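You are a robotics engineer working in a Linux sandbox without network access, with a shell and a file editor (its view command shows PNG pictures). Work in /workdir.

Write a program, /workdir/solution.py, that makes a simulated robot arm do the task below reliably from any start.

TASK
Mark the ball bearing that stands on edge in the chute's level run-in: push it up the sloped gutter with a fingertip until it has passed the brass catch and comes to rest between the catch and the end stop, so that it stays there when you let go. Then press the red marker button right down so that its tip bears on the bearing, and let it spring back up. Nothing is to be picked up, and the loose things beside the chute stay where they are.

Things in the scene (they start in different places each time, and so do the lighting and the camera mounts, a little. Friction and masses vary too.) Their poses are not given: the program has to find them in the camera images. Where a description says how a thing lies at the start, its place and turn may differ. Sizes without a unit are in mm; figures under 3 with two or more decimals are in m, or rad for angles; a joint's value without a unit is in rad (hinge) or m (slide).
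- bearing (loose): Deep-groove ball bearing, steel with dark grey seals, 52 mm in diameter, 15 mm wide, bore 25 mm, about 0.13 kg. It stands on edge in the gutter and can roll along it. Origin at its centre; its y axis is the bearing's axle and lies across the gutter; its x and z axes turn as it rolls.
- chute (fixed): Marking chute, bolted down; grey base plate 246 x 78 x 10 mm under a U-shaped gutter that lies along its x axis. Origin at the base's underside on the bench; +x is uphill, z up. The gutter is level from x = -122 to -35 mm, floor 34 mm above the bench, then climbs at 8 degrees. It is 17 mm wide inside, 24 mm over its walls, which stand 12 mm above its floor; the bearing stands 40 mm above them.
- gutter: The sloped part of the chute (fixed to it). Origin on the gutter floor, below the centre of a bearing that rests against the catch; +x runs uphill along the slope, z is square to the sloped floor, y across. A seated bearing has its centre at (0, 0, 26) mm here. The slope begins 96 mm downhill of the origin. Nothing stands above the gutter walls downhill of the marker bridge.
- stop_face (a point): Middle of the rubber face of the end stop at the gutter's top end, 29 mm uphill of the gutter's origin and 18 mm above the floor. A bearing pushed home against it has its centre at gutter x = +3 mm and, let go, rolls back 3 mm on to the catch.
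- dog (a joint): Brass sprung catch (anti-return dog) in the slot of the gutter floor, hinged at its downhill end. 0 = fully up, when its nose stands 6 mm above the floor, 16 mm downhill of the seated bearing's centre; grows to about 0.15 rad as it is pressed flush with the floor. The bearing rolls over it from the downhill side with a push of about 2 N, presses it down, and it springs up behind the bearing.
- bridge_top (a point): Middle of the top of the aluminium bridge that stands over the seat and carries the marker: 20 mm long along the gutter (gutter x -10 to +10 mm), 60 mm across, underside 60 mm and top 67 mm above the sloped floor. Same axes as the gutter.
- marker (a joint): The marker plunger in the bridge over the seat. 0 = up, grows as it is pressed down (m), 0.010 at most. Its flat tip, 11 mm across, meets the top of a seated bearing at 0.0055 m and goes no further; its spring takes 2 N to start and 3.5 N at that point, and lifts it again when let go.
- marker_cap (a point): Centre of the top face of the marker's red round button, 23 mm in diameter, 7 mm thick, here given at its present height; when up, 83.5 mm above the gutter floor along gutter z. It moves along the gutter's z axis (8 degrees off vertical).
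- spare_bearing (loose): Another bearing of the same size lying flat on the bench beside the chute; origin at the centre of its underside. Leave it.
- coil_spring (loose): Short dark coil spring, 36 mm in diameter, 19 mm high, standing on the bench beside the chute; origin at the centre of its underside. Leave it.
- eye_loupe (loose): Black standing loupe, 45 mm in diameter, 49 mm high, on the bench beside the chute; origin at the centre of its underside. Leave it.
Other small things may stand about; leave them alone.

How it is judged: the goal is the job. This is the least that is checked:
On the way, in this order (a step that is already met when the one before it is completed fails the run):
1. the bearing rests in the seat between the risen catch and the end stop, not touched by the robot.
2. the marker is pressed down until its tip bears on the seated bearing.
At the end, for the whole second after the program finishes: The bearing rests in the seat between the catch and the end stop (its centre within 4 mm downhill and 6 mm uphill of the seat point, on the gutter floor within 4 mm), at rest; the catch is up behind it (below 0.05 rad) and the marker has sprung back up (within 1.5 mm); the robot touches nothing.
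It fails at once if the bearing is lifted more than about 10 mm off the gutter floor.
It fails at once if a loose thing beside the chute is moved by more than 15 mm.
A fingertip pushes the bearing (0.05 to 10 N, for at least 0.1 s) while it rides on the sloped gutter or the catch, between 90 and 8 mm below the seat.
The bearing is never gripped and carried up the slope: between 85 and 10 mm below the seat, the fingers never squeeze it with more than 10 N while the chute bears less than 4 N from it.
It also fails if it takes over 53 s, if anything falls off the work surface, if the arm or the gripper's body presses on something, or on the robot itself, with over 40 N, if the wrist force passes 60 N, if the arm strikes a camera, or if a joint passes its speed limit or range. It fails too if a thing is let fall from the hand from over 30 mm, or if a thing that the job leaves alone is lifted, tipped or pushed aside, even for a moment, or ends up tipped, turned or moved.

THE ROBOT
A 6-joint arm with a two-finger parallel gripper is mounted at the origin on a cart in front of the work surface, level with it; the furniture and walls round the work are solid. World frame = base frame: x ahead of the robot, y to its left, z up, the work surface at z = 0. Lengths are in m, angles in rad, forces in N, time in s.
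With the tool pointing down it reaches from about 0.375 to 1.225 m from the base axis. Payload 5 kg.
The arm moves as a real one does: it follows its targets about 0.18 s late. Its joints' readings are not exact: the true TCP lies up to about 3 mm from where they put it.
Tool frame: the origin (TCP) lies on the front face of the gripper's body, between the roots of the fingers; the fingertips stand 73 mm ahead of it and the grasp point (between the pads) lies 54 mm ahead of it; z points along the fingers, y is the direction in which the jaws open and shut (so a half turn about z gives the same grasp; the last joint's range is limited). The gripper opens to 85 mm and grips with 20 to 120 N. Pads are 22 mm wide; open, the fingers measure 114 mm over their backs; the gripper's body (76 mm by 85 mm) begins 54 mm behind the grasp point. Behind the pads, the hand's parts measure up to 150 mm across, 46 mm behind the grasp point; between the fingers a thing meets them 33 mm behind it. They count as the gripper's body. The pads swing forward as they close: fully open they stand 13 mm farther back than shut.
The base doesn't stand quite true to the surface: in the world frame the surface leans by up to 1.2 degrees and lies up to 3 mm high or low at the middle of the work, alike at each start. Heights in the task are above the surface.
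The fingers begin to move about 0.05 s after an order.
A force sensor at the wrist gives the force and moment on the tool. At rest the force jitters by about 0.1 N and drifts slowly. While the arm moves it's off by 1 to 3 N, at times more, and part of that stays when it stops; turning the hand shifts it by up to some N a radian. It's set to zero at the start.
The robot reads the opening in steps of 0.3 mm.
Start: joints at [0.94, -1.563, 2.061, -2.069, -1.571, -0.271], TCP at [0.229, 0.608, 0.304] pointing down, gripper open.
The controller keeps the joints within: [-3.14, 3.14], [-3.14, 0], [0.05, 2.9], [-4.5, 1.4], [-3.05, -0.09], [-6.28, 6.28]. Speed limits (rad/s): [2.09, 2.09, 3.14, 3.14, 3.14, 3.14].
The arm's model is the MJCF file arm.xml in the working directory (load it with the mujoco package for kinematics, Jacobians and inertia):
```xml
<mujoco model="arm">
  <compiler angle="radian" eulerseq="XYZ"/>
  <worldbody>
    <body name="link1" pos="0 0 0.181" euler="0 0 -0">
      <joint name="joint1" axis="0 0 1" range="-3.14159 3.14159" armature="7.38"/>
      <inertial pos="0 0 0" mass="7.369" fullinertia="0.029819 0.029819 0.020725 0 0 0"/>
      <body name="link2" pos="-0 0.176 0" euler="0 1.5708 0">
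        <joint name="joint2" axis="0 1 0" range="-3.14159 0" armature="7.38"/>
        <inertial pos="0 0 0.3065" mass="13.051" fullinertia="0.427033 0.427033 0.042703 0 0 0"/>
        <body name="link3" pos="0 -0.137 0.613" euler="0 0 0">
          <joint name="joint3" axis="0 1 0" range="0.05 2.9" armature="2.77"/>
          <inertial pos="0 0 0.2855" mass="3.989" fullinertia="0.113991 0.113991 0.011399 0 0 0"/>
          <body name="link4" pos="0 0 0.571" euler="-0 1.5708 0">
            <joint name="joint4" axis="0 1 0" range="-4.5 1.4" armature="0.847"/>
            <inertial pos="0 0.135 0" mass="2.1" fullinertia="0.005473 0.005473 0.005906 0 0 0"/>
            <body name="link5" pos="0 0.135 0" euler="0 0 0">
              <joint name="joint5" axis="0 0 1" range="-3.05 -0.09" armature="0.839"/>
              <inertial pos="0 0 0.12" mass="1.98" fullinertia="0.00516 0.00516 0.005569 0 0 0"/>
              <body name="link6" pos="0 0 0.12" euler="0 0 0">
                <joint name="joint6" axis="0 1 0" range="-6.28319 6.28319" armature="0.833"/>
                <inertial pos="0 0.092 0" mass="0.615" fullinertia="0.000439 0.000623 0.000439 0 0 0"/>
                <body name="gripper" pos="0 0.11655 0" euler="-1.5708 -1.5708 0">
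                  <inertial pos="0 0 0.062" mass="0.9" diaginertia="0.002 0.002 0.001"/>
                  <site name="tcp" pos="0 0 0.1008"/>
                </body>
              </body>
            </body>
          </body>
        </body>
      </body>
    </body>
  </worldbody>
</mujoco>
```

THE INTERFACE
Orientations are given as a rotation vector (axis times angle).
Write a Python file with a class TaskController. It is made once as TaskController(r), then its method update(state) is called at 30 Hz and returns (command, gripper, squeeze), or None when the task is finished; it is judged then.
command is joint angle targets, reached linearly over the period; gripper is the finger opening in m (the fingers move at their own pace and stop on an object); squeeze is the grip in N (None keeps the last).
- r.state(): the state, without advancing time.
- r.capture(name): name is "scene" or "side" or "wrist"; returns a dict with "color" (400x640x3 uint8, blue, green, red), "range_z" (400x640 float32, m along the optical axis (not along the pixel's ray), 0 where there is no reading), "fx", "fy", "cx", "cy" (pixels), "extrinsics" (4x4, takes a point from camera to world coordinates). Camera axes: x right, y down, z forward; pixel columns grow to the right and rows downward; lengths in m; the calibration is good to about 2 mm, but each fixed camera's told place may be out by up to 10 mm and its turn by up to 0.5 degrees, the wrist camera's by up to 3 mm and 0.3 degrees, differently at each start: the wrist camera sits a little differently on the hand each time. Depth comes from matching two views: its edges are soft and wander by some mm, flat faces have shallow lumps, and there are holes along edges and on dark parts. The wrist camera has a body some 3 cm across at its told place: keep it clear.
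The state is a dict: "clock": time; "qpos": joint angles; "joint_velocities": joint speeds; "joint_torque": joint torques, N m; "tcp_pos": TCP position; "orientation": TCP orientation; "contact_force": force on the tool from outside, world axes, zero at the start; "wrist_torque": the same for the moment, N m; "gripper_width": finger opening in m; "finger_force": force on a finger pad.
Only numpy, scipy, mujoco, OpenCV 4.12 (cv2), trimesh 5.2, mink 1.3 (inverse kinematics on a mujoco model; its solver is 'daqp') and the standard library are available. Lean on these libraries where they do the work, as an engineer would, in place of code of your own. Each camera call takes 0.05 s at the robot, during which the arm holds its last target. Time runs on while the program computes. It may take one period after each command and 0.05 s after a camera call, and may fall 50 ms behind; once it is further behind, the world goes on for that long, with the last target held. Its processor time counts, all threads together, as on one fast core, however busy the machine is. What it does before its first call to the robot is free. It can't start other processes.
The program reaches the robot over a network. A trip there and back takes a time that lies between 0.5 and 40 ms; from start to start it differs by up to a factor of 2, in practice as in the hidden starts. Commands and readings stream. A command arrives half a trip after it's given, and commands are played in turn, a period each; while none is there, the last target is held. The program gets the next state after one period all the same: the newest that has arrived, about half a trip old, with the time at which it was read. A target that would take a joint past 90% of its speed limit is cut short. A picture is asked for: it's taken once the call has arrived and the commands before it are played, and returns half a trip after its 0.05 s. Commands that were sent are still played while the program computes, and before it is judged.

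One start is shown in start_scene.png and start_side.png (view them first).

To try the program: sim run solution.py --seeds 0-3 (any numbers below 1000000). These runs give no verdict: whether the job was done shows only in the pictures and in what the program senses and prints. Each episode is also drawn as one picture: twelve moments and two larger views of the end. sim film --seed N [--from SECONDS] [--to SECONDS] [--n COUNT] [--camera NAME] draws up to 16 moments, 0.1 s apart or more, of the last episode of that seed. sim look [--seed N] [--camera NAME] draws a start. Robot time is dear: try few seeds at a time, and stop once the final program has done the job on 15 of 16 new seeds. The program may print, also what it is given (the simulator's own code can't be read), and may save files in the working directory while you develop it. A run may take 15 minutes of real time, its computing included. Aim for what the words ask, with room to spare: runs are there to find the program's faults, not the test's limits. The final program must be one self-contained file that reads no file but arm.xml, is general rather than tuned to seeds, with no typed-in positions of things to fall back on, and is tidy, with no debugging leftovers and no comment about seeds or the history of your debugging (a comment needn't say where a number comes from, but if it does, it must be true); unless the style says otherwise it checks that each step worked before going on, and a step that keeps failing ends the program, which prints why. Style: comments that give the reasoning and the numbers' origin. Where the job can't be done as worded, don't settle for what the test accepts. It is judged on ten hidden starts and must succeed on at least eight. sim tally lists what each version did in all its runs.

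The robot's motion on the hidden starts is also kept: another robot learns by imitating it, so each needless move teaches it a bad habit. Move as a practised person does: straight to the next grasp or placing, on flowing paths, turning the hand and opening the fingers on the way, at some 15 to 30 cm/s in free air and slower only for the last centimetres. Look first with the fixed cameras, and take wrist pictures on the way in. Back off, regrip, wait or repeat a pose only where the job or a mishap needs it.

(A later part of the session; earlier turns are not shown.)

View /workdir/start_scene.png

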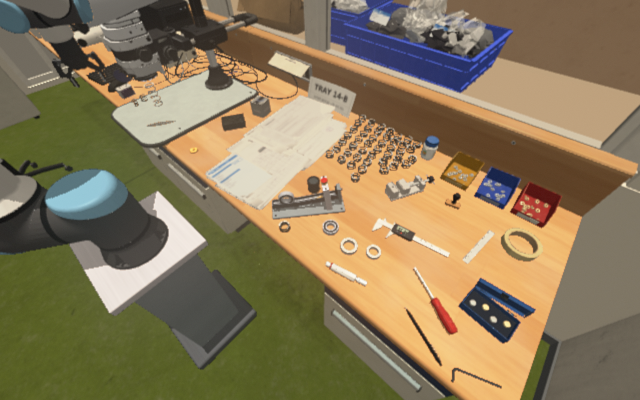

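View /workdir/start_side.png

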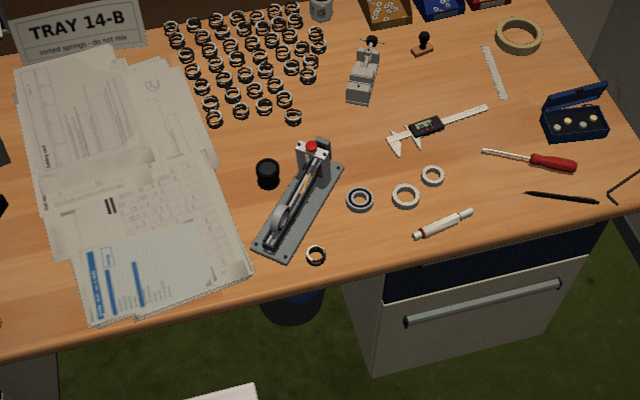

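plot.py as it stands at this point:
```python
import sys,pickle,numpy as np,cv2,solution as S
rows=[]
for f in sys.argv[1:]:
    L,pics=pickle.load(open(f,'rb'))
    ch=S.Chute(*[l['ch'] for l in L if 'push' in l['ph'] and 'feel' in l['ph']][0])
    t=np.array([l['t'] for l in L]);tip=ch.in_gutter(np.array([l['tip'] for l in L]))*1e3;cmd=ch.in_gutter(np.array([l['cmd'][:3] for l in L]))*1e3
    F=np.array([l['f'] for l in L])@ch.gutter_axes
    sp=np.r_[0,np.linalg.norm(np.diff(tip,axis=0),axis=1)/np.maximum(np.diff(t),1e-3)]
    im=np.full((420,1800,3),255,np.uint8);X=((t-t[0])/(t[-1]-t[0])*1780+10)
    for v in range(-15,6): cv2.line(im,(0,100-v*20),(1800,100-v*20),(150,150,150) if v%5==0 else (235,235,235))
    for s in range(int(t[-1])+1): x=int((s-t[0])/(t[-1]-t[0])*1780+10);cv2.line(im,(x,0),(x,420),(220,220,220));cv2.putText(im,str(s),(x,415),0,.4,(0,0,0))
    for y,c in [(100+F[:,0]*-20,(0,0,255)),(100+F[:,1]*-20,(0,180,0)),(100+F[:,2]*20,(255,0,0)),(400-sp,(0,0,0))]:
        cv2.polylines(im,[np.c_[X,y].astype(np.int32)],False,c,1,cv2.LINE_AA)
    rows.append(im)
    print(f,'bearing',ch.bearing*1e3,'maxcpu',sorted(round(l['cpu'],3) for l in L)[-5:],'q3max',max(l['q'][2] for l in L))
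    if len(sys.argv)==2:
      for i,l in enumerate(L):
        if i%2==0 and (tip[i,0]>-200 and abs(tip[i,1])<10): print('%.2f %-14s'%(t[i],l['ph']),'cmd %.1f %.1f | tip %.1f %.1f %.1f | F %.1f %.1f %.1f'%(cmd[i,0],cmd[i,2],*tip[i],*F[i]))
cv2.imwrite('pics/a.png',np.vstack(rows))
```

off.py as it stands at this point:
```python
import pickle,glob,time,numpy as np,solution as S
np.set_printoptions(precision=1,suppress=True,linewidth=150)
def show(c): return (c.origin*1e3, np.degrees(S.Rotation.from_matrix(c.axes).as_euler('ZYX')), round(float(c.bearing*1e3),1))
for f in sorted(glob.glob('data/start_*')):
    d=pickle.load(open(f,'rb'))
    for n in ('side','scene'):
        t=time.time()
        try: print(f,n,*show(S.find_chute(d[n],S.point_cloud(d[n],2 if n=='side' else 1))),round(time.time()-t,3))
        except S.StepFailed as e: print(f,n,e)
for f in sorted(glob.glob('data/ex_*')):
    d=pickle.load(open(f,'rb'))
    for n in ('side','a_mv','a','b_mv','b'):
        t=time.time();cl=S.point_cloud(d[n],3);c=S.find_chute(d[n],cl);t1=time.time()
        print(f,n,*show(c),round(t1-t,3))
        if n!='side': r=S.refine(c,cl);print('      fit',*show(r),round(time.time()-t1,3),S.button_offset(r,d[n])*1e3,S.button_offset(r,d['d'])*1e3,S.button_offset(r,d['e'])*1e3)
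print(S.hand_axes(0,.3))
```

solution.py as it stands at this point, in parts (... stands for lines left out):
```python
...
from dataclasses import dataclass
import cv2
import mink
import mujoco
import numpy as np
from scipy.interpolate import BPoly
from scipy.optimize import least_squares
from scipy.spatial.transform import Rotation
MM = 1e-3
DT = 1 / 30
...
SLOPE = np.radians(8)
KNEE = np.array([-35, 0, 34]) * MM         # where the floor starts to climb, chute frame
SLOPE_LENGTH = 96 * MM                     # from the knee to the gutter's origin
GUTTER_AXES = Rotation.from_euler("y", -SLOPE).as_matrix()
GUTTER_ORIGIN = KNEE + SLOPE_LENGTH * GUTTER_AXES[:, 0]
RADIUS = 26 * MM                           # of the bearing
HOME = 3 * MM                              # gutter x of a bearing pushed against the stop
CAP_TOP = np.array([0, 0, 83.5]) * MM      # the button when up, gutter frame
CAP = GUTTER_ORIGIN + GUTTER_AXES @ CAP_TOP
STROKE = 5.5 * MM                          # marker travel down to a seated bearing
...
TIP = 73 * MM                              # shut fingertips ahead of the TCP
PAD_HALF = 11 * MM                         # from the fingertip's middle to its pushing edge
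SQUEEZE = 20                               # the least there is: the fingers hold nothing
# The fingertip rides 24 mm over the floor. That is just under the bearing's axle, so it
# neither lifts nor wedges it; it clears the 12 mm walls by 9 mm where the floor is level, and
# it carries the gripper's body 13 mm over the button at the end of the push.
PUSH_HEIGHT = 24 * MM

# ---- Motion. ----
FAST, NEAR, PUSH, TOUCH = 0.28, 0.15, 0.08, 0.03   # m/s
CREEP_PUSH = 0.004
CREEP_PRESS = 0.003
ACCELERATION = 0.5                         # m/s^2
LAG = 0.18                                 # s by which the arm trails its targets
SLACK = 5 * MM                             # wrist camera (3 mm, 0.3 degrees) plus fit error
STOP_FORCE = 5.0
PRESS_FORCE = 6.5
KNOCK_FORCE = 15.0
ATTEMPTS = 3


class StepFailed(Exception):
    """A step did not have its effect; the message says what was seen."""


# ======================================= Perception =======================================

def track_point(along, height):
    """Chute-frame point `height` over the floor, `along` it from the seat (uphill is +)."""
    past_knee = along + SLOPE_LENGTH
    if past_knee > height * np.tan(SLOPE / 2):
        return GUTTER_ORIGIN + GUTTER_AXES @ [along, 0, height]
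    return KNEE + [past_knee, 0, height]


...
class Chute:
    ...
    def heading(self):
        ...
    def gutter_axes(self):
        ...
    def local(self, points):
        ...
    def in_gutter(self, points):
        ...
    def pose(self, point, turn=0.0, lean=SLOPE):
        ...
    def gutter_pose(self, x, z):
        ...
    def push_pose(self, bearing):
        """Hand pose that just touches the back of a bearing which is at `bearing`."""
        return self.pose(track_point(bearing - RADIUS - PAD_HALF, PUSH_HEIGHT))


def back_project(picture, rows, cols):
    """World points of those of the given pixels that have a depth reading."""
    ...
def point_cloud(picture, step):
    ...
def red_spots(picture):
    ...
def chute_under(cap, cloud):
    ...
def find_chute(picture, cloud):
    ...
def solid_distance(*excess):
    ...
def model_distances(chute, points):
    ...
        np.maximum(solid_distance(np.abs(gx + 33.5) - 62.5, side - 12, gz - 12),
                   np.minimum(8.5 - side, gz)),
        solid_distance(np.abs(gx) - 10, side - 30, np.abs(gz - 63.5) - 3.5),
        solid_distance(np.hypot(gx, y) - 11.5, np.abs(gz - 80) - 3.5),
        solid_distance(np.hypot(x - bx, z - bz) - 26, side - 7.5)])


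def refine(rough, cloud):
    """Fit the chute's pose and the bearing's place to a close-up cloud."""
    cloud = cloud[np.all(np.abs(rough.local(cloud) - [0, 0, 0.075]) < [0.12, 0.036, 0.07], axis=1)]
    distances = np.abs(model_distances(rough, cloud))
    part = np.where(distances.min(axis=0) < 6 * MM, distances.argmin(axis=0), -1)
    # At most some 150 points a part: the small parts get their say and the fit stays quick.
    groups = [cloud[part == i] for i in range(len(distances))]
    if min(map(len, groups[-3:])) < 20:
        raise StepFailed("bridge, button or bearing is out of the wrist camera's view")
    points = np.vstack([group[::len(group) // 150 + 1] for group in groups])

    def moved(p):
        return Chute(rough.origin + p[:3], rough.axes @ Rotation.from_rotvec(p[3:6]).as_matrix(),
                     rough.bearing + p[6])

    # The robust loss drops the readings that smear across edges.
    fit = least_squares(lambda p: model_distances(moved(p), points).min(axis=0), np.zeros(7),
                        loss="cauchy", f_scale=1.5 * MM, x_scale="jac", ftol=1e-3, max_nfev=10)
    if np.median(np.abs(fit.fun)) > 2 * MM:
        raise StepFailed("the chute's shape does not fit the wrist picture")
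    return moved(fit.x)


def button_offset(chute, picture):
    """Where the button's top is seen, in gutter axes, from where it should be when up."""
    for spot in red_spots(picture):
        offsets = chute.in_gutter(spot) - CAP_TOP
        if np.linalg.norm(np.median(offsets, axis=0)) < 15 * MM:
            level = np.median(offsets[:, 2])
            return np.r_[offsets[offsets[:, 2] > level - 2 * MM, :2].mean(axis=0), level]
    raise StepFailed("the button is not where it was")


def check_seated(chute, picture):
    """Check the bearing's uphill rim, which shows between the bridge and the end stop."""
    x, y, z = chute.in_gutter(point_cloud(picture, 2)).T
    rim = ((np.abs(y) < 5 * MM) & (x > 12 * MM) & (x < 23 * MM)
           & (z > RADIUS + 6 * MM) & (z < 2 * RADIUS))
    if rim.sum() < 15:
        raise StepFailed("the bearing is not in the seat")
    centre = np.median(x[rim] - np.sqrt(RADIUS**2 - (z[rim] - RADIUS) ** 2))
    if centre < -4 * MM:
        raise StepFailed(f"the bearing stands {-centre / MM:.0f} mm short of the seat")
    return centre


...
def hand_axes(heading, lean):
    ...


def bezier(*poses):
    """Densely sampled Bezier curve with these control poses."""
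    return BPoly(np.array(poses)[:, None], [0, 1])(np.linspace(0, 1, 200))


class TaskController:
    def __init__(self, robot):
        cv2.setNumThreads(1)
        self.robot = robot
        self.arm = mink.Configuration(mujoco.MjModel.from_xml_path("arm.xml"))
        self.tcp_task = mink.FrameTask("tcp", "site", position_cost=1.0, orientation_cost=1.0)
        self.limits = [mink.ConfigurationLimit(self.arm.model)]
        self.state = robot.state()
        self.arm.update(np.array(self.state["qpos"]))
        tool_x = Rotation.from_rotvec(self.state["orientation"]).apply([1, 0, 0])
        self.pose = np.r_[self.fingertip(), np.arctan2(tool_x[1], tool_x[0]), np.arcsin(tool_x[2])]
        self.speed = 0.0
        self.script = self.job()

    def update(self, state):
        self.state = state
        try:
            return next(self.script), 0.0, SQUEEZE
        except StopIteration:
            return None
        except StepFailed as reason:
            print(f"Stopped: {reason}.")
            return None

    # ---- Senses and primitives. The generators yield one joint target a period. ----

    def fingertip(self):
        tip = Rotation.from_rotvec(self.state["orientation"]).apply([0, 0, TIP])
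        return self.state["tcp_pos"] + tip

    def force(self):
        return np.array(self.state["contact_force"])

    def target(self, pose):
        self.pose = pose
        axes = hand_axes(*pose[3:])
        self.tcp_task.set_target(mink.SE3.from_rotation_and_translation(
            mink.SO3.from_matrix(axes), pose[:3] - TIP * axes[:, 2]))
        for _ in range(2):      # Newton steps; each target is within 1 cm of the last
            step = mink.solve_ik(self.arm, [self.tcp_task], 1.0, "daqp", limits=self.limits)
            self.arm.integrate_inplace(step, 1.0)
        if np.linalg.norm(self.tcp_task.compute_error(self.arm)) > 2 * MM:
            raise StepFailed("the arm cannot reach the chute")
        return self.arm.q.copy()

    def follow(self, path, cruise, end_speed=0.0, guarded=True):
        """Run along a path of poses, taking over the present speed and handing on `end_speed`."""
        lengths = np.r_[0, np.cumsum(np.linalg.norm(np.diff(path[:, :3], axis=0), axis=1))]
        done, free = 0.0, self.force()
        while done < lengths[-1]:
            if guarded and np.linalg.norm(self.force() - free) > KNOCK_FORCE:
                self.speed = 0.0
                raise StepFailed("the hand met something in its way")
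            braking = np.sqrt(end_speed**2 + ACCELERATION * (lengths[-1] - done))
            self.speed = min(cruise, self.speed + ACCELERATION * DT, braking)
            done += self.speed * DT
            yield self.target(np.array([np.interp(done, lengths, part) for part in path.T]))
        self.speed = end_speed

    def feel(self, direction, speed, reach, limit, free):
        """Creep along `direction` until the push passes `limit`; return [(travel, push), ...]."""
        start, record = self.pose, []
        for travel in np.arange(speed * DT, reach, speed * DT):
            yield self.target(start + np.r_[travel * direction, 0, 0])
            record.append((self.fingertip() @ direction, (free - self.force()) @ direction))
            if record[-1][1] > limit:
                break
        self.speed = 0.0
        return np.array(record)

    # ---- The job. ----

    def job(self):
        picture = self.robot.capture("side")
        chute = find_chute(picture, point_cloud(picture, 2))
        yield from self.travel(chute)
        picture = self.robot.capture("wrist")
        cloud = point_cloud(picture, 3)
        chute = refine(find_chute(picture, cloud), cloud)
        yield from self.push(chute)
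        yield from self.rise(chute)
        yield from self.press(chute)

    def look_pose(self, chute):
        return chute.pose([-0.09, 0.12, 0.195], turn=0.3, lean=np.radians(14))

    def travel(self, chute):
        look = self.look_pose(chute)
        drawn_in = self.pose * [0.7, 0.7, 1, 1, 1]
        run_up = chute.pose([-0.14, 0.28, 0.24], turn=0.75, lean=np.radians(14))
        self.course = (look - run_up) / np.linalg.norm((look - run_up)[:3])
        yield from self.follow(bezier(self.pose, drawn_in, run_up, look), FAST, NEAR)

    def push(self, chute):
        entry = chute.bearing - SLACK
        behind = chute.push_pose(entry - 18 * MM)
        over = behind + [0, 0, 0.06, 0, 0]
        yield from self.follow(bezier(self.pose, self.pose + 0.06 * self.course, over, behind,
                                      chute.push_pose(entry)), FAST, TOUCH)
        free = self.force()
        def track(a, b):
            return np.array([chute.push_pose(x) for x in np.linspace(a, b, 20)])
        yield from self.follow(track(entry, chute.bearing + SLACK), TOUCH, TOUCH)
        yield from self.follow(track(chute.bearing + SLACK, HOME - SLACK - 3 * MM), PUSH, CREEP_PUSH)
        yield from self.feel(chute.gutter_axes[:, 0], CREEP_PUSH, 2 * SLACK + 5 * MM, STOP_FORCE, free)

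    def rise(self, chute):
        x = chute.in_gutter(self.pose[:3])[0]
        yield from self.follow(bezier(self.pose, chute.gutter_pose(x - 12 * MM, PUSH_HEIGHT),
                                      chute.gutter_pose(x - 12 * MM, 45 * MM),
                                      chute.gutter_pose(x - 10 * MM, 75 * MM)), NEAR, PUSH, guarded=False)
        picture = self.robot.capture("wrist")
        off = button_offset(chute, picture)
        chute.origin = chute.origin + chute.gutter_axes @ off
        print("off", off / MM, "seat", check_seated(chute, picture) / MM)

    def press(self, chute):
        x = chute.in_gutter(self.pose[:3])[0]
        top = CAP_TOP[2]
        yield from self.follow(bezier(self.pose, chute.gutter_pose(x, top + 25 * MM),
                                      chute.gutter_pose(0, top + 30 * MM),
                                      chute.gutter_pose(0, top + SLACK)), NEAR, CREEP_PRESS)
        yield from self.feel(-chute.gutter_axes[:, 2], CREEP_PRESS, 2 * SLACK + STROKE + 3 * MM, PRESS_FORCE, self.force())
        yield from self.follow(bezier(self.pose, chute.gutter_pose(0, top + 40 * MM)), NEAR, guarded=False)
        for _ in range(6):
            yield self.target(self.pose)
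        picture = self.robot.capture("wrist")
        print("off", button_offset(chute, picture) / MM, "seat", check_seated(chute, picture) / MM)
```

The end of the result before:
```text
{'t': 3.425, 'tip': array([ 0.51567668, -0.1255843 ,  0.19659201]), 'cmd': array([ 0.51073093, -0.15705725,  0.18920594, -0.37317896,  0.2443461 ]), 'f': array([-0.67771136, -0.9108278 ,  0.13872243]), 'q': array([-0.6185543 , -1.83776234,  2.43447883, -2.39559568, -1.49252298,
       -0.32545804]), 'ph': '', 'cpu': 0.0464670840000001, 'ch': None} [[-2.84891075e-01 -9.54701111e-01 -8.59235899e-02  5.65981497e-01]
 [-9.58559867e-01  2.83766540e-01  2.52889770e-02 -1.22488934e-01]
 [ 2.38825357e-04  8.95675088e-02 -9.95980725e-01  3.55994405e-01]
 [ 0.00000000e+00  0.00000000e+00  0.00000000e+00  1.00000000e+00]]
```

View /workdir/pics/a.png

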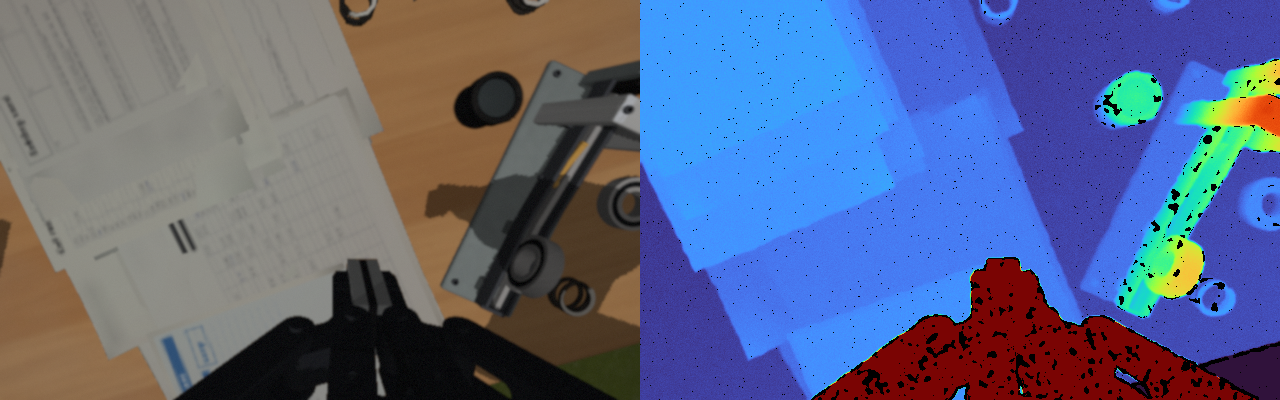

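```bash
cd /workdir; rm data/run_*; sed -i 's/\[-0.09, 0.12, 0.195\], turn=0.3, lean=np.radians(14)/[-0.09, 0.07, 0.2], turn=0.13, lean=np.radians(17)/; s/\[-0.14, 0.28, 0.24\], turn=0.75, lean=np.radians(14)/[-0.12, 0.22, 0.25], turn=0.55, lean=np.radians(17)/' solution.py; cat solution.py logtail.py > dev.py; sim run dev.py --seeds 2-2; python plot.py data/run_*
```

View /workdir/pics/a.png

```text
seed 2: ran (16.76 s)
  peaks (forces smoothed over 0.04 s; joint_speed as a share of its limit): {'wrist_N': 9.12, 'joint_speed': 0.38}
  printed:
    off [-0.90885479  1.56474211 -1.05086392] seat -0.3527717444851541
    off [ 0.50343459 -0.59667143  0.02229196] seat -0.45088721236485885
    /workdir/data/run_213523.pkl
seed 2 drawn, picture: /workdir/pics/film_10_2.png
1 run
data/run_213523.pkl bearing -133.00092172904743 maxcpu [0.008, 0.043, 0.065, 0.101, 0.153] q3max 2.6155466025941525
4.39 push/follow    cmd -178.1 51.1 | tip -169.0 7.8 78.6 | F -1.0 -1.6 -0.1
4.46 push/follow    cmd -178.0 44.6 | tip -172.5 5.2 69.5 | F -1.3 -0.6 0.2
4.53 push/follow    cmd -176.6 39.3 | tip -175.0 3.2 61.1 | F -1.5 -1.5 0.7
4.59 push/follow    cmd -173.9 36.0 | tip -176.4 1.9 53.5 | F -0.8 -0.7 -0.1
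4.66 push/follow    cmd -171.2 34.8 | tip -176.6 1.0 47.0 | F -0.7 -0.9 0.1
4.72 push/follow    cmd -169.9 34.6 | tip -175.6 0.6 41.9 | F -0.2 -0.4 -0.3
4.79 push/follow    cmd -167.9 34.3 | tip -173.9 0.3 38.5 | F -0.2 -0.2 -0.6
4.86 push/follow    cmd -165.9 34.1 | tip -172.1 0.1 36.5 | F -0.2 -0.5 -0.5
4.92 push/follow    cmd -164.0 33.8 | tip -170.2 0.1 35.4 | F -0.5 -1.0 -0.2
4.99 push/follow    cmd -162.0 33.5 | tip -168.3 0.0 34.8 | F -0.7 -0.9 -0.5
5.06 push/follow    cmd -159.4 33.2 | tip -166.3 0.0 34.3 | F -0.6 -0.8 -0.3
5.12 push/follow    cmd -154.7 32.5 | tip -164.4 0.0 33.9 | F -0.3 -1.0 -0.3
5.19 push/follow    cmd -149.4 31.7 | tip -162.1 0.0 33.5 | F -0.8 -0.7 -0.2
5.26 push/follow    cmd -144.2 31.0 | tip -158.9 0.0 33.1 | F -0.8 -0.6 0.4
5.33 push/follow    cmd -138.9 30.3 | tip -154.7 0.0 32.5 | F -0.8 -0.5 0.0
5.39 push/follow    cmd -133.6 29.5 | tip -150.0 -0.0 31.9 | F -1.6 -0.5 0.0
5.46 push/follow    cmd -128.3 28.8 | tip -145.0 -0.0 31.2 | F -0.8 -1.1 -0.1
5.53 push/follow    cmd -123.0 28.0 | tip -139.8 -0.0 30.5 | F -1.5 -1.2 0.1
5.59 push/follow    cmd -117.7 27.3 | tip -134.6 -0.0 29.7 | F -1.5 -0.5 0.3
5.66 push/follow    cmd -112.5 26.6 | tip -129.4 -0.0 29.0 | F -0.8 -0.9 -0.2
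5.72 push/follow    cmd -107.2 25.8 | tip -124.1 -0.0 28.2 | F -0.3 -0.7 0.8
5.79 push/follow    cmd -101.9 25.1 | tip -118.8 -0.0 27.5 | F -1.1 -0.4 0.4
5.86 push/follow    cmd -96.6 24.3 | tip -113.6 -0.0 26.7 | F -0.6 -1.5 0.4
5.92 push/follow    cmd -91.3 24.0 | tip -108.3 -0.0 26.0 | F -1.0 -1.5 0.6
5.99 push/follow    cmd -86.0 24.0 | tip -103.0 -0.0 25.3 | F -1.1 -0.7 0.0
6.06 push/follow    cmd -80.6 24.0 | tip -97.7 -0.0 24.7 | F -1.1 -1.0 0.7
6.12 push/follow    cmd -75.3 24.0 | tip -92.4 -0.0 24.3 | F -0.8 -0.7 0.4
6.19 push/follow    cmd -70.0 24.0 | tip -87.1 -0.0 24.2 | F -1.0 -0.8 0.2
6.26 push/follow    cmd -64.6 24.0 | tip -81.8 -0.0 24.1 | F -0.1 -1.3 0.1
6.33 push/follow    cmd -59.3 24.0 | tip -76.4 -0.0 24.1 | F -1.3 -0.6 0.3
6.39 push/follow    cmd -54.0 24.0 | tip -71.1 -0.0 24.0 | F -1.8 -0.7 -0.3
6.46 push/follow    cmd -49.1 24.0 | tip -65.8 -0.0 24.0 | F -1.7 -0.7 0.6
6.53 push/follow    cmd -45.4 24.0 | tip -60.5 -0.0 24.0 | F -0.8 -1.0 -0.0
6.59 push/follow    cmd -43.0 24.0 | tip -55.3 -0.0 24.0 | F -0.9 -0.9 0.0
6.66 push/follow    cmd -42.0 24.0 | tip -50.8 -0.0 24.0 | F -0.5 -1.3 -0.3
6.72 push/feel      cmd -41.7 24.0 | tip -47.1 -0.0 24.0 | F -0.1 0.0 -0.5
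6.79 push/feel      cmd -41.5 24.0 | tip -44.6 -0.0 24.0 | F 0.1 -0.2 -0.2
6.86 push/feel      cmd -41.2 24.0 | tip -43.2 -0.0 24.0 | F -0.1 -0.5 0.3
6.92 push/feel      cmd -40.9 24.0 | tip -42.3 -0.0 24.0 | F -0.3 -0.5 0.3
6.99 push/feel      cmd -40.7 24.0 | tip -41.8 -0.0 24.0 | F -0.4 -0.7 0.2
7.06 push/feel      cmd -40.4 24.0 | tip -41.4 -0.0 24.0 | F -0.5 -0.6 0.2
7.12 push/feel      cmd -40.1 24.0 | tip -41.0 -0.0 24.0 | F -0.5 -0.7 0.1
7.19 push/feel      cmd -39.9 24.0 | tip -40.7 0.0 24.0 | F -0.5 -0.7 0.2
7.26 push/feel      cmd -39.6 24.0 | tip -40.5 0.0 24.0 | F -0.7 -0.9 0.3
7.33 push/feel      cmd -39.3 24.0 | tip -40.2 -0.0 24.0 | F -0.8 -0.9 0.2
7.39 push/feel      cmd -39.1 24.0 | tip -39.9 0.0 24.0 | F -1.0 -0.8 0.2
7.46 push/feel      cmd -38.8 24.0 | tip -39.7 -0.0 24.0 | F -0.8 -0.7 0.2
7.53 push/feel      cmd -38.5 24.0 | tip -39.4 -0.0 24.0 | F -0.7 -0.6 0.3
7.59 push/feel      cmd -38.3 24.0 | tip -39.1 0.0 24.0 | F -0.8 -0.8 0.3
7.66 push/feel      cmd -38.0 24.0 | tip -38.9 0.0 24.0 | F -0.7 -0.7 0.1
7.72 push/feel      cmd -37.7 24.0 | tip -38.6 -0.0 24.0 | F -0.7 -0.9 -0.2
7.79 push/feel      cmd -37.5 24.0 | tip -38.3 0.0 24.0 | F -1.0 -0.8 -0.0
7.86 push/feel      cmd -37.2 24.0 | tip -38.1 0.0 24.0 | F -0.9 -1.0 0.0
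7.92 push/feel      cmd -36.9 24.0 | tip -37.8 0.0 24.0 | F -0.7 -0.9 -0.0
7.99 push/feel      cmd -36.7 24.0 | tip -37.5 0.0 24.0 | F -0.8 -0.9 0.0
8.06 push/feel      cmd -36.4 24.0 | tip -37.3 0.0 24.0 | F -0.6 -0.7 0.2
8.12 push/feel      cmd -36.1 24.0 | tip -37.0 -0.0 24.0 | F -0.6 -0.6 0.3
8.19 push/feel      cmd -35.9 24.0 | tip -36.7 -0.0 24.0 | F -0.6 -0.7 0.1
8.26 push/feel      cmd -35.6 24.0 | tip -36.5 -0.0 24.0 | F -1.1 -0.8 0.2
8.32 push/feel      cmd -35.3 24.0 | tip -36.2 0.0 24.0 | F -1.0 -0.7 0.2
8.39 push/feel      cmd -35.1 24.0 | tip -36.0 0.0 24.0 | F -0.9 -0.7 0.2
8.46 push/feel      cmd -34.8 24.0 | tip -35.7 0.0 24.0 | F -0.7 -0.5 0.1
8.53 push/feel      cmd -34.5 24.0 | tip -35.4 0.0 24.0 | F -0.7 -0.6 0.1
8.59 push/feel      cmd -34.3 24.0 | tip -35.2 0.0 24.0 | F -0.7 -0.8 -0.1
8.66 push/feel      cmd -34.0 24.0 | tip -34.9 0.0 24.0 | F -0.8 -0.7 0.1
8.72 push/feel      cmd -33.7 24.0 | tip -34.6 0.0 24.0 | F -0.7 -0.7 -0.1
8.79 push/feel      cmd -33.5 24.0 | tip -34.4 0.0 24.0 | F -0.6 -0.8 0.2
8.86 push/feel      cmd -33.2 24.0 | tip -34.1 0.0 24.0 | F -0.7 -0.8 0.2
8.93 push/feel      cmd -32.9 24.0 | tip -33.8 0.0 24.0 | F -0.7 -0.7 0.0
8.99 push/feel      cmd -32.7 24.0 | tip -33.6 0.0 24.0 | F -0.8 -0.7 0.2
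9.06 push/feel      cmd -32.4 24.0 | tip -33.4 0.0 23.9 | F -2.7 -0.8 0.9
9.12 push/feel      cmd -32.1 24.0 | tip -33.3 0.0 23.9 | F -4.4 -0.9 1.8
9.19 rise/follow    cmd -33.8 24.1 | tip -33.2 0.1 23.8 | F -6.3 -1.0 2.8
9.26 rise/follow    cmd -37.3 25.8 | tip -33.2 0.1 23.7 | F -6.7 -1.0 2.8
9.32 rise/follow    cmd -40.6 30.8 | tip -33.5 -0.0 23.9 | F -0.5 -0.7 -0.6
9.39 rise/follow    cmd -42.5 38.9 | tip -35.0 -0.0 24.9 | F 0.0 -0.9 -0.4
9.46 rise/follow    cmd -43.1 48.8 | tip -37.5 -0.0 27.4 | F 0.1 -0.6 -0.5
9.53 rise/follow    cmd -43.0 57.9 | tip -39.8 0.0 32.4 | F -0.5 -1.4 -1.5
9.59 rise/follow    cmd -42.7 65.7 | tip -41.4 0.0 39.4 | F -0.4 -1.1 -0.7
9.66 rise/follow    cmd -42.3 72.4 | tip -42.1 -0.0 47.6 | F 0.3 -0.5 -0.0
9.72 press/follow   cmd -42.0 78.2 | tip -42.3 -0.0 55.8 | F 0.2 -0.8 0.0
9.86 press/follow   cmd -40.3 86.1 | tip -42.0 -0.0 69.0 | F -0.2 -0.6 -0.0
9.93 press/follow   cmd -35.3 94.6 | tip -42.0 0.1 73.4 | F -0.7 -1.6 -0.8
9.99 press/follow   cmd -27.7 100.6 | tip -41.3 0.3 78.9 | F -1.3 -0.8 0.0
10.06 press/follow   cmd -19.4 103.1 | tip -38.7 0.6 85.7 | F -1.1 -0.7 0.7
10.12 press/follow   cmd -11.8 102.6 | tip -33.8 0.9 92.3 | F -0.6 -0.9 0.2
10.19 press/follow   cmd -6.2 99.7 | tip -27.3 1.1 97.3 | F -0.7 -1.4 0.6
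10.26 press/follow   cmd -2.8 95.7 | tip -20.3 1.2 100.1 | F 0.0 -1.2 1.0
10.32 press/follow   cmd -1.4 91.9 | tip -13.7 1.3 100.3 | F 0.6 -0.7 0.2
10.39 press/follow   cmd -1.0 89.1 | tip -8.6 1.4 98.6 | F -0.3 -1.0 0.6
10.46 press/follow   cmd -0.9 87.5 | tip -5.1 1.5 95.8 | F -0.1 -0.8 0.3
10.53 press/feel     cmd -0.9 87.3 | tip -3.1 1.5 92.9 | F -0.4 -0.6 -0.2
10.59 press/feel     cmd -0.9 87.1 | tip -2.0 1.5 90.4 | F -0.3 -0.8 -0.3
10.66 press/feel     cmd -0.9 86.9 | tip -1.5 1.5 88.8 | F -0.2 -0.2 -0.4
10.72 press/feel     cmd -0.9 86.7 | tip -1.2 1.6 88.0 | F -0.4 -0.2 -0.0
10.79 press/feel     cmd -0.9 86.5 | tip -1.1 1.6 87.5 | F -0.3 -0.6 0.1
10.86 press/feel     cmd -0.9 86.3 | tip -1.0 1.6 87.1 | F -0.3 -0.7 0.2
10.93 press/feel     cmd -0.9 86.1 | tip -0.9 1.6 86.8 | F -0.1 -0.8 0.1
10.99 press/feel     cmd -0.9 85.9 | tip -0.9 1.6 86.6 | F -0.0 -0.7 -0.0
11.06 press/feel     cmd -0.9 85.7 | tip -0.9 1.6 86.4 | F -0.1 -0.8 0.0
11.12 press/feel     cmd -0.9 85.5 | tip -0.9 1.6 86.2 | F -0.2 -0.7 0.2
11.19 press/feel     cmd -0.9 85.3 | tip -0.9 1.6 86.0 | F -0.2 -0.8 0.2
11.26 press/feel     cmd -0.9 85.1 | tip -0.9 1.6 85.8 | F -0.2 -0.7 0.2
11.32 press/feel     cmd -0.9 84.9 | tip -0.9 1.6 85.6 | F -0.2 -0.9 0.2
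11.39 press/feel     cmd -0.9 84.7 | tip -0.9 1.6 85.4 | F -0.2 -1.0 0.2
11.46 press/feel     cmd -0.9 84.5 | tip -0.9 1.6 85.2 | F -0.3 -0.9 0.3
11.53 press/feel     cmd -0.9 84.3 | tip -0.9 1.6 85.0 | F -0.2 -0.9 0.1
11.59 press/feel     cmd -0.9 84.1 | tip -0.9 1.6 84.8 | F -0.3 -0.8 0.1
11.66 press/feel     cmd -0.9 83.9 | tip -0.9 1.6 84.6 | F -0.3 -0.8 0.2
11.72 press/feel     cmd -0.9 83.7 | tip -0.9 1.6 84.4 | F -0.2 -0.8 0.3
11.79 press/feel     cmd -0.9 83.5 | tip -0.9 1.6 84.2 | F -0.1 -0.7 0.4
11.86 press/feel     cmd -0.9 83.3 | tip -0.9 1.6 84.0 | F -0.1 -0.7 0.3
11.93 press/feel     cmd -0.9 83.1 | tip -0.9 1.6 83.8 | F -0.1 -0.8 0.4
11.99 press/feel     cmd -0.9 82.9 | tip -0.9 1.6 83.6 | F -0.1 -0.8 0.4
12.06 press/feel     cmd -0.9 82.7 | tip -0.9 1.6 83.4 | F -0.0 -0.7 0.2
12.12 press/feel     cmd -0.9 82.5 | tip -0.9 1.6 83.2 | F -0.0 -0.7 0.1
12.19 press/feel     cmd -0.9 82.3 | tip -0.9 1.6 83.0 | F -0.1 -0.6 0.2
12.26 press/feel     cmd -0.9 82.1 | tip -0.9 1.6 82.8 | F -0.0 -0.7 0.1
12.32 press/feel     cmd -0.9 81.9 | tip -0.9 1.6 82.6 | F -0.0 -0.7 0.1
12.39 press/feel     cmd -0.9 81.7 | tip -0.9 1.6 82.4 | F -0.1 -0.7 0.3
12.46 press/feel     cmd -0.9 81.5 | tip -0.9 1.6 82.2 | F -0.1 -0.7 1.4
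12.53 press/feel     cmd -0.9 81.3 | tip -0.9 1.6 82.0 | F -0.5 -0.7 1.8
12.59 press/feel     cmd -0.9 81.1 | tip -0.9 1.6 81.9 | F -0.7 -0.8 1.7
12.66 press/feel     cmd -0.9 80.9 | tip -0.9 1.6 81.7 | F -0.6 -0.8 2.0
12.72 press/feel     cmd -0.9 80.7 | tip -0.9 1.6 81.5 | F -0.5 -0.7 2.1
12.79 press/feel     cmd -0.9 80.5 | tip -0.8 1.6 81.3 | F -0.9 -0.7 2.1
12.86 press/feel     cmd -0.9 80.3 | tip -0.8 1.6 81.1 | F -0.9 -0.8 2.2
12.93 press/feel     cmd -0.9 80.1 | tip -0.8 1.6 80.9 | F -0.9 -0.9 2.2
12.99 press/feel     cmd -0.9 79.9 | tip -0.8 1.6 80.7 | F -0.8 -0.8 2.3
13.06 press/feel     cmd -0.9 79.7 | tip -0.8 1.6 80.5 | F -0.9 -0.7 2.2
13.12 press/feel     cmd -0.9 79.5 | tip -0.8 1.6 80.3 | F -1.0 -0.7 2.4
13.19 press/feel     cmd -0.9 79.3 | tip -0.8 1.6 80.1 | F -0.9 -0.9 2.2
13.26 press/feel     cmd -0.9 79.1 | tip -0.8 1.6 79.9 | F -1.2 -0.6 2.5
13.32 press/feel     cmd -0.9 78.9 | tip -0.8 1.6 79.7 | F -1.1 -0.7 2.5
13.39 press/feel     cmd -0.9 78.7 | tip -0.8 1.6 79.5 | F -1.1 -0.7 2.5
13.46 press/feel     cmd -0.9 78.5 | tip -0.8 1.6 79.3 | F -1.1 -0.9 2.6
13.53 press/feel     cmd -0.9 78.3 | tip -0.8 1.6 79.1 | F -1.2 -0.8 2.7
13.59 press/feel     cmd -0.9 78.1 | tip -0.8 1.6 78.9 | F -1.3 -1.1 2.6
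13.66 press/feel     cmd -0.9 77.9 | tip -0.8 1.6 78.7 | F -1.2 -0.5 2.7
13.72 press/feel     cmd -0.9 77.7 | tip -0.8 1.6 78.5 | F -1.3 -0.6 2.6
13.79 press/feel     cmd -0.9 77.5 | tip -0.8 1.6 78.3 | F -1.1 -0.6 2.6
13.86 press/feel     cmd -0.9 77.3 | tip -0.8 1.6 78.1 | F -1.1 -0.5 2.5
13.93 press/feel     cmd -0.9 77.1 | tip -0.8 1.6 77.9 | F -1.2 -0.3 2.7
13.99 press/feel     cmd -0.9 76.9 | tip -0.8 1.6 77.7 | F -1.3 -0.4 2.7
14.06 press/feel     cmd -0.9 76.7 | tip -0.8 1.6 77.5 | F -1.2 -0.5 2.7
14.12 press/feel     cmd -0.9 76.5 | tip -0.8 1.6 77.3 | F -1.3 -0.4 2.7
14.19 press/feel     cmd -0.9 76.3 | tip -0.8 1.6 77.1 | F -1.3 -0.3 3.0
14.26 press/feel     cmd -0.9 76.1 | tip -0.8 1.6 76.9 | F -1.3 -0.2 2.9
14.32 press/feel     cmd -0.9 75.9 | tip -0.8 1.6 76.7 | F -1.4 -0.0 2.9
14.39 press/feel     cmd -0.9 75.7 | tip -0.8 1.6 76.5 | F -1.5 -0.2 3.6
14.46 press/feel     cmd -0.9 75.5 | tip -0.8 1.6 76.4 | F -2.6 -0.1 5.8
14.53 press/follow   cmd -0.9 77.2 | tip -0.7 1.6 76.2 | F -3.5 -0.1 7.9
14.59 press/follow   cmd -0.9 81.1 | tip -0.7 1.6 76.2 | F -3.8 0.1 8.6
14.66 press/follow   cmd -0.9 87.2 | tip -0.8 1.6 76.7 | F -1.1 0.2 2.7
14.72 press/follow   cmd -0.9 95.3 | tip -0.9 1.5 78.6 | F -0.3 -0.4 1.7
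14.79 press/follow   cmd -0.9 102.8 | tip -0.9 1.5 82.3 | F -0.5 -1.2 0.4
14.86 press/follow   cmd -0.9 109.1 | tip -1.0 1.5 87.8 | F -0.7 -0.6 -0.5
14.93 press/follow   cmd -0.9 114.2 | tip -0.9 1.5 94.4 | F -1.3 -1.1 0.1
14.99 press/follow   cmd -0.9 118.2 | tip -0.8 1.5 101.0 | F -0.9 -1.3 0.2
15.06 press/follow   cmd -0.9 121.0 | tip -0.8 1.5 107.1 | F -0.6 -0.9 0.6
15.12 press/follow   cmd -0.9 122.4 | tip -0.7 1.5 112.2 | F -0.8 -0.8 0.9
15.19 press          cmd -0.9 122.4 | tip -0.7 1.6 116.3 | F -1.0 -0.5 0.2
15.26 press          cmd -0.9 122.4 | tip -0.7 1.6 119.2 | F -0.8 -0.7 0.2
15.32 press          cmd -0.9 122.4 | tip -0.8 1.6 120.9 | F -0.7 -0.5 0.5
15.39                cmd -0.9 122.4 | tip -0.8 1.6 121.7 | F -0.4 -0.6 0.3
```

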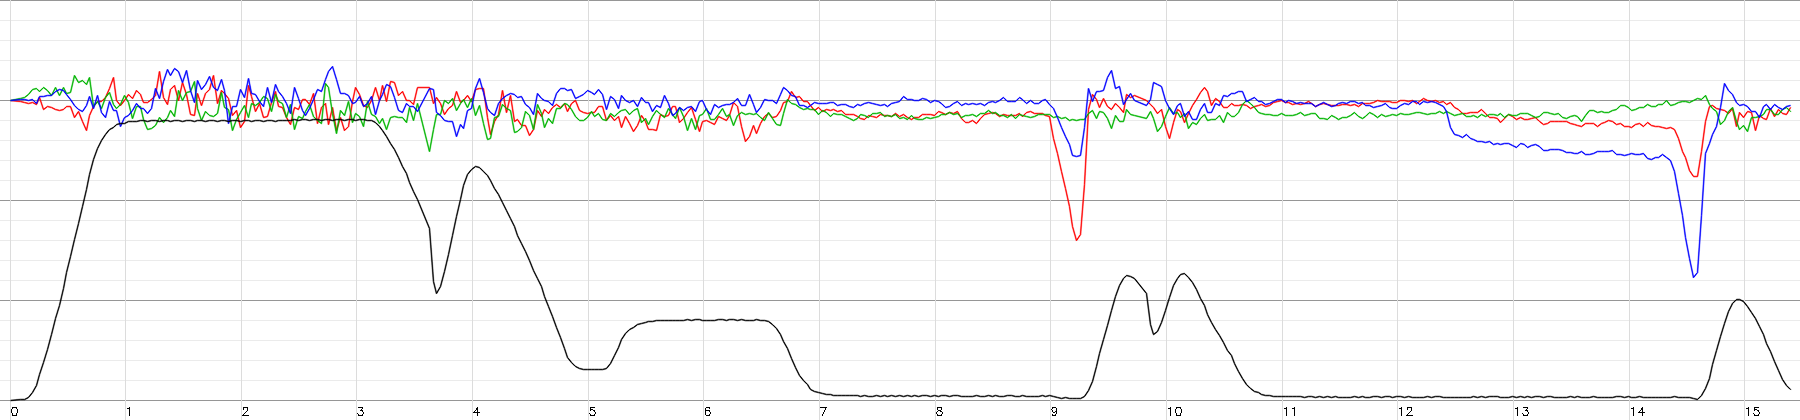

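```bash
cd /workdir; python - <<'E'
s=open('solution.py').read()
a=s.index("# ---- Motion. ----"); b=s.index("class StepFailed")
s=s[:a]+'''# ---- Motion. ----
FAST, NEAR = 0.28, 0.15                    # m/s in free air, and while a picture is taken
TOUCH, PUSH = 0.03, 0.08                   # m/s on meeting the bearing, and rolling it uphill
# A blocked fingertip gains 7 to 10 N per mm of target (measured) and the arm takes about 0.1 s
# to react, so at this speed a hard stop is overrun by less than 10 N.
CREEP = 0.009
SPEED_UP = 0.5                             # m/s^2
# Gravity slows a bearing that rolls up 8 degrees by about 0.8 m/s^2. The hand brakes more
# gently than that, so the bearing stays against the finger.
SLOW_DOWN = 0.3
LAG = 0.18                                 # s by which the arm trails its targets
SLACK = 5 * MM                             # wrist camera's error: 3 mm, and 0.3 degrees at 0.3 m
STOP_FORCE = 4.5                           # N, over twice what the catch takes
PRESS_FORCE = 7.5                          # N, over twice what the marker's spring takes
KNOCK_FORCE = 15.0                         # N, well above the sensor's 3 N error in motion
DWELL = 0.3                                # s for which the marker is left to bear on the bearing
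ATTEMPTS = 3


'''+s[b:]

a=s.index("def refine("); b=s.index("def button_offset")
s=s[:a]+'''def model_points(chute, cloud):
    """The points of a close-up cloud that lie on the parts of a roughly placed chute."""
    cloud = cloud[np.all(np.abs(chute.local(cloud) - [0, 0, 0.075]) < [0.12, 0.036, 0.07], axis=1)]
    distances = np.abs(model_distances(chute, cloud))
    part = np.where(distances.min(axis=0) < 6 * MM, distances.argmin(axis=0), -1)
    groups = [cloud[part == i] for i in range(len(distances))]
    if min(map(len, groups[-3:])) < 15:
        raise StepFailed("bridge, button or bearing is out of the wrist camera's view")
    # At most 150 points a part: the small parts get their say and the fit stays quick.
    return np.vstack([group[::len(group) // 150 + 1] for group in groups])


def improve_fit(chute, points):
    """A few steps of fitting the chute's pose and the bearing's place; also the median misfit."""
    def moved(p):
        return Chute(chute.origin + p[:3], chute.axes @ Rotation.from_rotvec(p[3:6]).as_matrix(),
                     chute.bearing + p[6])

    # The robust loss drops the readings that smear across edges.
    fit = least_squares(lambda p: model_distances(moved(p), points).min(axis=0), np.zeros(7),
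                        loss="soft_l1", f_scale=1 * MM, x_scale="jac", max_nfev=3)
    return moved(fit.x), np.median(np.abs(fit.fun))


'''+s[b:]
s=s.replace('''    if centre < -4 * MM:
        raise StepFailed(f"the bearing stands {-centre / MM:.0f} mm short of the seat")
    return centre
''','''    if centre < -4 * MM:      # farther down than this, the bearing would be riding on the catch
        raise StepFailed(f"the bearing stands {-centre / MM:.0f} mm short of the seat")
''')
a=s.index("class TaskController")
s=s[:a]+'''class TaskController:
    def __init__(self, robot):
        cv2.setNumThreads(1)
        self.robot = robot
        self.arm = mink.Configuration(mujoco.MjModel.from_xml_path("arm.xml"))
        self.tcp_task = mink.FrameTask("tcp", "site", position_cost=1.0, orientation_cost=1.0)
        self.limits = [mink.ConfigurationLimit(self.arm.model)]
        self.state = robot.state()
        self.arm.update(np.array(self.state["qpos"]))
        tool_x = Rotation.from_rotvec(self.state["orientation"]).apply([1, 0, 0])
        # The commanded hand pose, its change per m of path, and its speed along the path.
        self.pose = np.r_[self.fingertip(), np.arctan2(tool_x[1], tool_x[0]), np.arcsin(tool_x[2])]
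        self.course = np.zeros(5)
        self.speed = 0.0
        self.chute = None
        self.script = self.job()

    def update(self, state):
        self.state = state
        try:
            return next(self.script), 0.0, SQUEEZE      # the fingers shut on the way in
        except StopIteration:
            print("Done: the bearing is seated and marked, and the marker is up again.")
        except StepFailed as reason:
            print(f"Stopped: {reason}.")
        return None

    # ---- The job. Each step is a generator that yields one joint target a period. ----

    def job(self):
        self.survey()
        yield from self.travel()
        yield from self.persist(self.seat_bearing, self.return_to_look)
        yield from self.persist(self.mark_bearing, self.lift_off_button)

    def persist(self, step, recover):
        """Run a step; after a failure get clear with `recover` and try it again."""
        for attempt in range(1, ATTEMPTS + 1):
            try:
                return (yield from step())
            except StepFailed as reason:
                print(f"{step.__name__}, attempt {attempt}: {reason}")
                yield from recover()
        raise StepFailed(f"{step.__name__} failed {ATTEMPTS} times")

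    def survey(self):
        """Place the chute to about 25 mm. The side camera has the sharper view of it."""
        for camera, step in [("side", 2), ("scene", 1)] * ATTEMPTS:
            picture = self.robot.capture(camera)
            try:
                self.chute = find_chute(picture, point_cloud(picture, step))
                return
            except StepFailed as reason:
                print(f"{camera} camera: {reason}")
        raise StepFailed("neither fixed camera finds the chute")

    def look_pose(self):
        """Over the run-in and short of it on the side the hand comes from, leaning forward.

        From here the wrist camera has both the button and the bearing in view past the
        fingers, and the fingertip is 70 mm higher than anything on the chute.
        """
        return self.chute.pose([-0.09, 0.07, 0.2], turn=0.13, lean=np.radians(17))

    def travel(self):
        # The hand starts next to tall equipment, which a plain swing about the base would
        # strike, so the curve sets off inwards, towards the base.
        drawn_in = self.pose * [0.7, 0.7, 1, 1, 1]
        run_up = self.chute.pose([-0.12, 0.22, 0.25], turn=0.55, lean=np.radians(17))
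        yield from self.follow(bezier(self.pose, drawn_in, run_up, self.look_pose()), FAST, NEAR)

    def seat_bearing(self):
        yield from self.look_closely()
        yield from self.push_home()
        yield from self.rise_and_check()

    def look_closely(self):
        """Fix the chute from a wrist picture, in slices of work so that the arm moves on."""
        picture = self.robot.capture("wrist")
        yield self.coast()
        cloud = point_cloud(picture, 3)
        chute = find_chute(picture, cloud)
        yield self.coast()
        points = model_points(chute, cloud)
        for _ in range(3):
            yield self.coast()
            chute, misfit = improve_fit(chute, points)
        if misfit > 2 * MM:
            raise StepFailed("the chute's shape does not fit the wrist picture")
        self.chute = chute

    def push_home(self):
        """Swoop in behind the bearing and roll it over the catch, up to the end stop."""
        chute = self.chute
        entry = chute.bearing - SLACK
        behind = chute.push_pose(entry - 18 * MM)
        onward = self.pose + 0.3 * self.speed * self.course      # no kink where the curves meet
        above = behind + [0, 0, 0.06, 0, 0]                      # clear of the bearing's crown
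        yield from self.follow(bezier(self.pose, onward, above, behind, chute.push_pose(entry)),
                               FAST, TOUCH)
        yield from self.follow(chute.push_path(entry, chute.bearing + SLACK), TOUCH, TOUCH)
        yield from self.follow(chute.push_path(chute.bearing + SLACK, HOME - SLACK), PUSH, CREEP)
        # The catch only rises in the last 3 mm, less than the camera's error: go by feel.
        yield from self.feel(chute.gutter_axes[:, 0], 2 * SLACK + 4 * MM, STOP_FORCE, "end stop")

    def rise_and_check(self):
        """Let go and head for the button, checking on the way that the catch holds."""
        chute = self.chute
        x = chute.in_gutter(self.pose[:3])[0]
        # Back first, then up: a finger rubbing upwards would lift the bearing.
        yield from self.follow(bezier(self.pose, chute.gutter_pose(x - 12 * MM, PUSH_HEIGHT),
                                      chute.gutter_pose(x - 12 * MM, 45 * MM),
                                      chute.gutter_pose(x - 10 * MM, 75 * MM)),
                               NEAR, PUSH, leaving=True)
        yield from self.inspect(self.check_caught)

    def check_caught(self, picture):
        # This is the closest view of the button, so the press is aimed from it.
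        self.chute.origin += self.chute.gutter_axes @ button_offset(self.chute, picture)
        check_seated(self.chute, picture)

    def mark_bearing(self):
        """Arc over the button's rim and press it down its own axis, on to the bearing."""
        chute, top = self.chute, CAP_TOP[2]
        x = chute.in_gutter(self.pose[:3])[0]
        yield from self.follow(bezier(self.pose, chute.gutter_pose(x, top + 25 * MM),
                                      chute.gutter_pose(0, top + 30 * MM),
                                      chute.gutter_pose(0, top)), NEAR, CREEP)
        # The marker's free stroke is longer than the camera's error, so only it is crept.
        yield from self.feel(-chute.gutter_axes[:, 2], STROKE + SLACK + 4 * MM, PRESS_FORCE,
                             "bearing under the marker")
        yield from self.hold(DWELL)
        depth = top - chute.in_gutter(self.fingertip())[2]
        if abs(depth - STROKE) > SLACK:
            raise StepFailed(f"the button stopped {depth / MM:.1f} mm down")
        yield from self.lift_off_button()
        yield from self.inspect(self.check_finished)

    def lift_off_button(self):
        """Straight up, far enough for the wrist camera to see the button past the fingers."""
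        x = self.chute.in_gutter(self.pose[:3])[0]
        clear = self.chute.gutter_pose(x, CAP_TOP[2] + 40 * MM)
        yield from self.follow(bezier(self.pose, clear), NEAR, leaving=True)
        yield from self.hold(LAG)

    def check_finished(self, picture):
        if button_offset(self.chute, picture)[2] < -STROKE / 2:
            raise StepFailed("the marker has not sprung back up")
        check_seated(self.chute, picture)

    def return_to_look(self):
        """After a mishap: back off the bearing, rise, and let it roll to rest."""
        self.speed = 0.0
        back = self.pose - np.r_[15 * MM * self.chute.axes[:, 0], 0, 0]
        look = self.look_pose() + [0, 0, 0.03, 0, 0]      # higher up, for a wider view
        above = np.r_[back[:2], look[2:]]
        yield from self.follow(bezier(self.pose, back, above, look), NEAR, leaving=True)
        yield from self.hold(1.0)

    # ---- Senses and primitives. ----

    def fingertip(self):
        tip = Rotation.from_rotvec(self.state["orientation"]).apply([0, 0, TIP])
        return self.state["tcp_pos"] + tip

    def inspect(self, check):
        """Check a wrist picture. Depth has holes, so a bad result is looked at again, at rest."""
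        try:
            check(self.robot.capture("wrist"))
        except StepFailed:
            yield from self.hold(2 * LAG)
            check(self.robot.capture("wrist"))

    def target(self, pose):
        """Joint angles for a hand pose, which becomes the commanded one."""
        axes = hand_axes(*pose[3:])
        self.tcp_task.set_target(mink.SE3.from_rotation_and_translation(
            mink.SO3.from_matrix(axes), pose[:3] - TIP * axes[:, 2]))
        for _ in range(2):      # Newton steps; each target is close to the last
            step = mink.solve_ik(self.arm, [self.tcp_task], 1.0, "daqp", limits=self.limits)
            self.arm.integrate_inplace(step, 1.0)
        if np.linalg.norm(self.tcp_task.compute_error(self.arm)) > 2 * MM:
            raise StepFailed("the arm cannot reach there")
        self.pose = pose
        return self.arm.q.copy()

    def coast(self):
        return self.target(self.pose + self.speed * DT * self.course)

    def hold(self, seconds):
        self.speed = 0.0
        for _ in range(round(seconds / DT)):
            yield self.coast()

    def follow(self, path, cruise, end_speed=0.0, leaving=False):
        """Run along a path of poses, taking over the present speed and handing on `end_speed`.

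        A knock stops the hand, unless it is `leaving` a contact and so starts under load.
        """
        lengths = np.r_[0, np.cumsum(np.linalg.norm(np.diff(path[:, :3], axis=0), axis=1))]
        done = 0.0
        while done < lengths[-1]:
            if not leaving and np.linalg.norm(self.state["contact_force"]) > KNOCK_FORCE:
                self.speed = 0.0
                yield self.target(np.r_[self.fingertip(), self.pose[3:]])
                raise StepFailed("the hand met something in its way")
            braking = np.sqrt(end_speed**2 + 2 * SLOW_DOWN * (lengths[-1] - done))
            self.speed = min(cruise, self.speed + SPEED_UP * DT, braking)
            done += self.speed * DT
            yield self.target(np.array([np.interp(done, lengths, part) for part in path.T]))
        self.speed = end_speed
        self.course = (path[-1] - path[-2]) / max(lengths[-1] - lengths[-2], 1e-9)

    def feel(self, direction, reach, force, what):
        """Creep along `direction`, at most `reach`, until the resistance has risen by `force`."""
        self.speed, self.course = CREEP, np.r_[direction, 0, 0]
        least = np.inf      # the sensor's zero wanders, so the rise is counted from the least
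        for _ in range(round(reach / (CREEP * DT))):
            yield self.coast()
            resistance = -direction @ self.state["contact_force"]
            least = min(least, resistance)
            if resistance - least > force:
                # Take back the targets the arm has yet to catch up with, or the force grows on.
                self.speed = 0.0
                yield self.target(self.pose - CREEP * LAG * self.course)
                return
        raise StepFailed(f"no {what} was felt")
'''
s=s.replace('''        return self.pose(track_point(bearing - RADIUS - PAD_HALF, PUSH_HEIGHT))
''','''        return self.pose(track_point(bearing - RADIUS - PAD_HALF, PUSH_HEIGHT))

    def push_path(self, start, end):
        return np.array([self.push_pose(bearing) for bearing in np.linspace(start, end, 30)])
''')
s=s.replace("    if past_knee > height * np.tan(SLOPE / 2):\n","    if past_knee > 0:\n") if False else s
open('solution.py','w').write(s)
E
cat > off.py <<'E'
import pickle,glob,time,sys,numpy as np,solution as S
np.set_printoptions(precision=1,suppress=True,linewidth=150)
def show(c): return (c.origin*1e3, np.degrees(S.Rotation.from_matrix(c.axes).as_euler('ZYX')), round(float(c.bearing*1e3),1))
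def go(p):
    t=time.time();cl=S.point_cloud(p,3);c=S.find_chute(p,cl);print(' rough',*show(c),round(time.time()-t,3));t=time.time()
    P=S.model_points(c,cl);print('  pts',len(P),np.bincount(np.abs(S.model_distances(c,P)).argmin(0)),round(time.time()-t,3))
    for i in range(6):
        t=time.time();c,m=S.improve_fit(c,P)
        if i in(0,2,5):print('   fit',*show(c),round(m*1e3,2),round(time.time()-t,3))
for f in sorted(glob.glob('data/ex_*')): go(pickle.load(open(f,'rb'))['a_mv'])
for f in sorted(glob.glob('data/run_*')): go(pickle.load(open(f,'rb'))[1][1][1])
E
OMP_NUM_THREADS=1 python off.py
```

```text
 rough [ 490.5 -316.2    0.2] [-40.3   0.    0. ] -130.8 0.053
  pts 748 [141 107 128 128 120 124] 0.009
   fit [ 489.9 -318.2    0.3] [-39.7   0.1  -0.3] -132.5 0.77 0.032
   fit [ 489.2 -319.3    0.5] [-40.4   0.1  -0.6] -132.7 0.73 0.033
   fit [ 489.2 -319.3    0.5] [-40.4   0.1  -0.6] -132.8 0.73 0.022
 rough [ 523.2 -341.6   -1.2] [-40.5   0.    0. ] -131.1 0.036
  pts 729 [139 109 122 125 114 120] 0.009
   fit [ 523.  -343.    -1.3] [-40.    0.3   0.4] -132.5 0.77 0.031
   fit [ 521.9 -344.4   -1.1] [-40.4   0.3  -0.2] -132.7 0.66 0.035
   fit [ 521.9 -344.4   -1.1] [-40.4   0.3  -0.2] -132.7 0.66 0.019
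 rough [ 489.9 -316.2   -0.1] [-40.9   0.    0. ] -131.4 0.021
  pts 689 [132 103 115 114 106 119] 0.005
   fit [ 489.  -319.2    0.1] [-40.8   0.2  -0.5] -133.3 0.7 0.039
   fit [ 488.4 -319.5    0.3] [-40.6   0.2  -0.8] -133.0 0.68 0.029
   fit [ 488.4 -319.5    0.3] [-40.6   0.2  -0.8] -133.0 0.68 0.015
```

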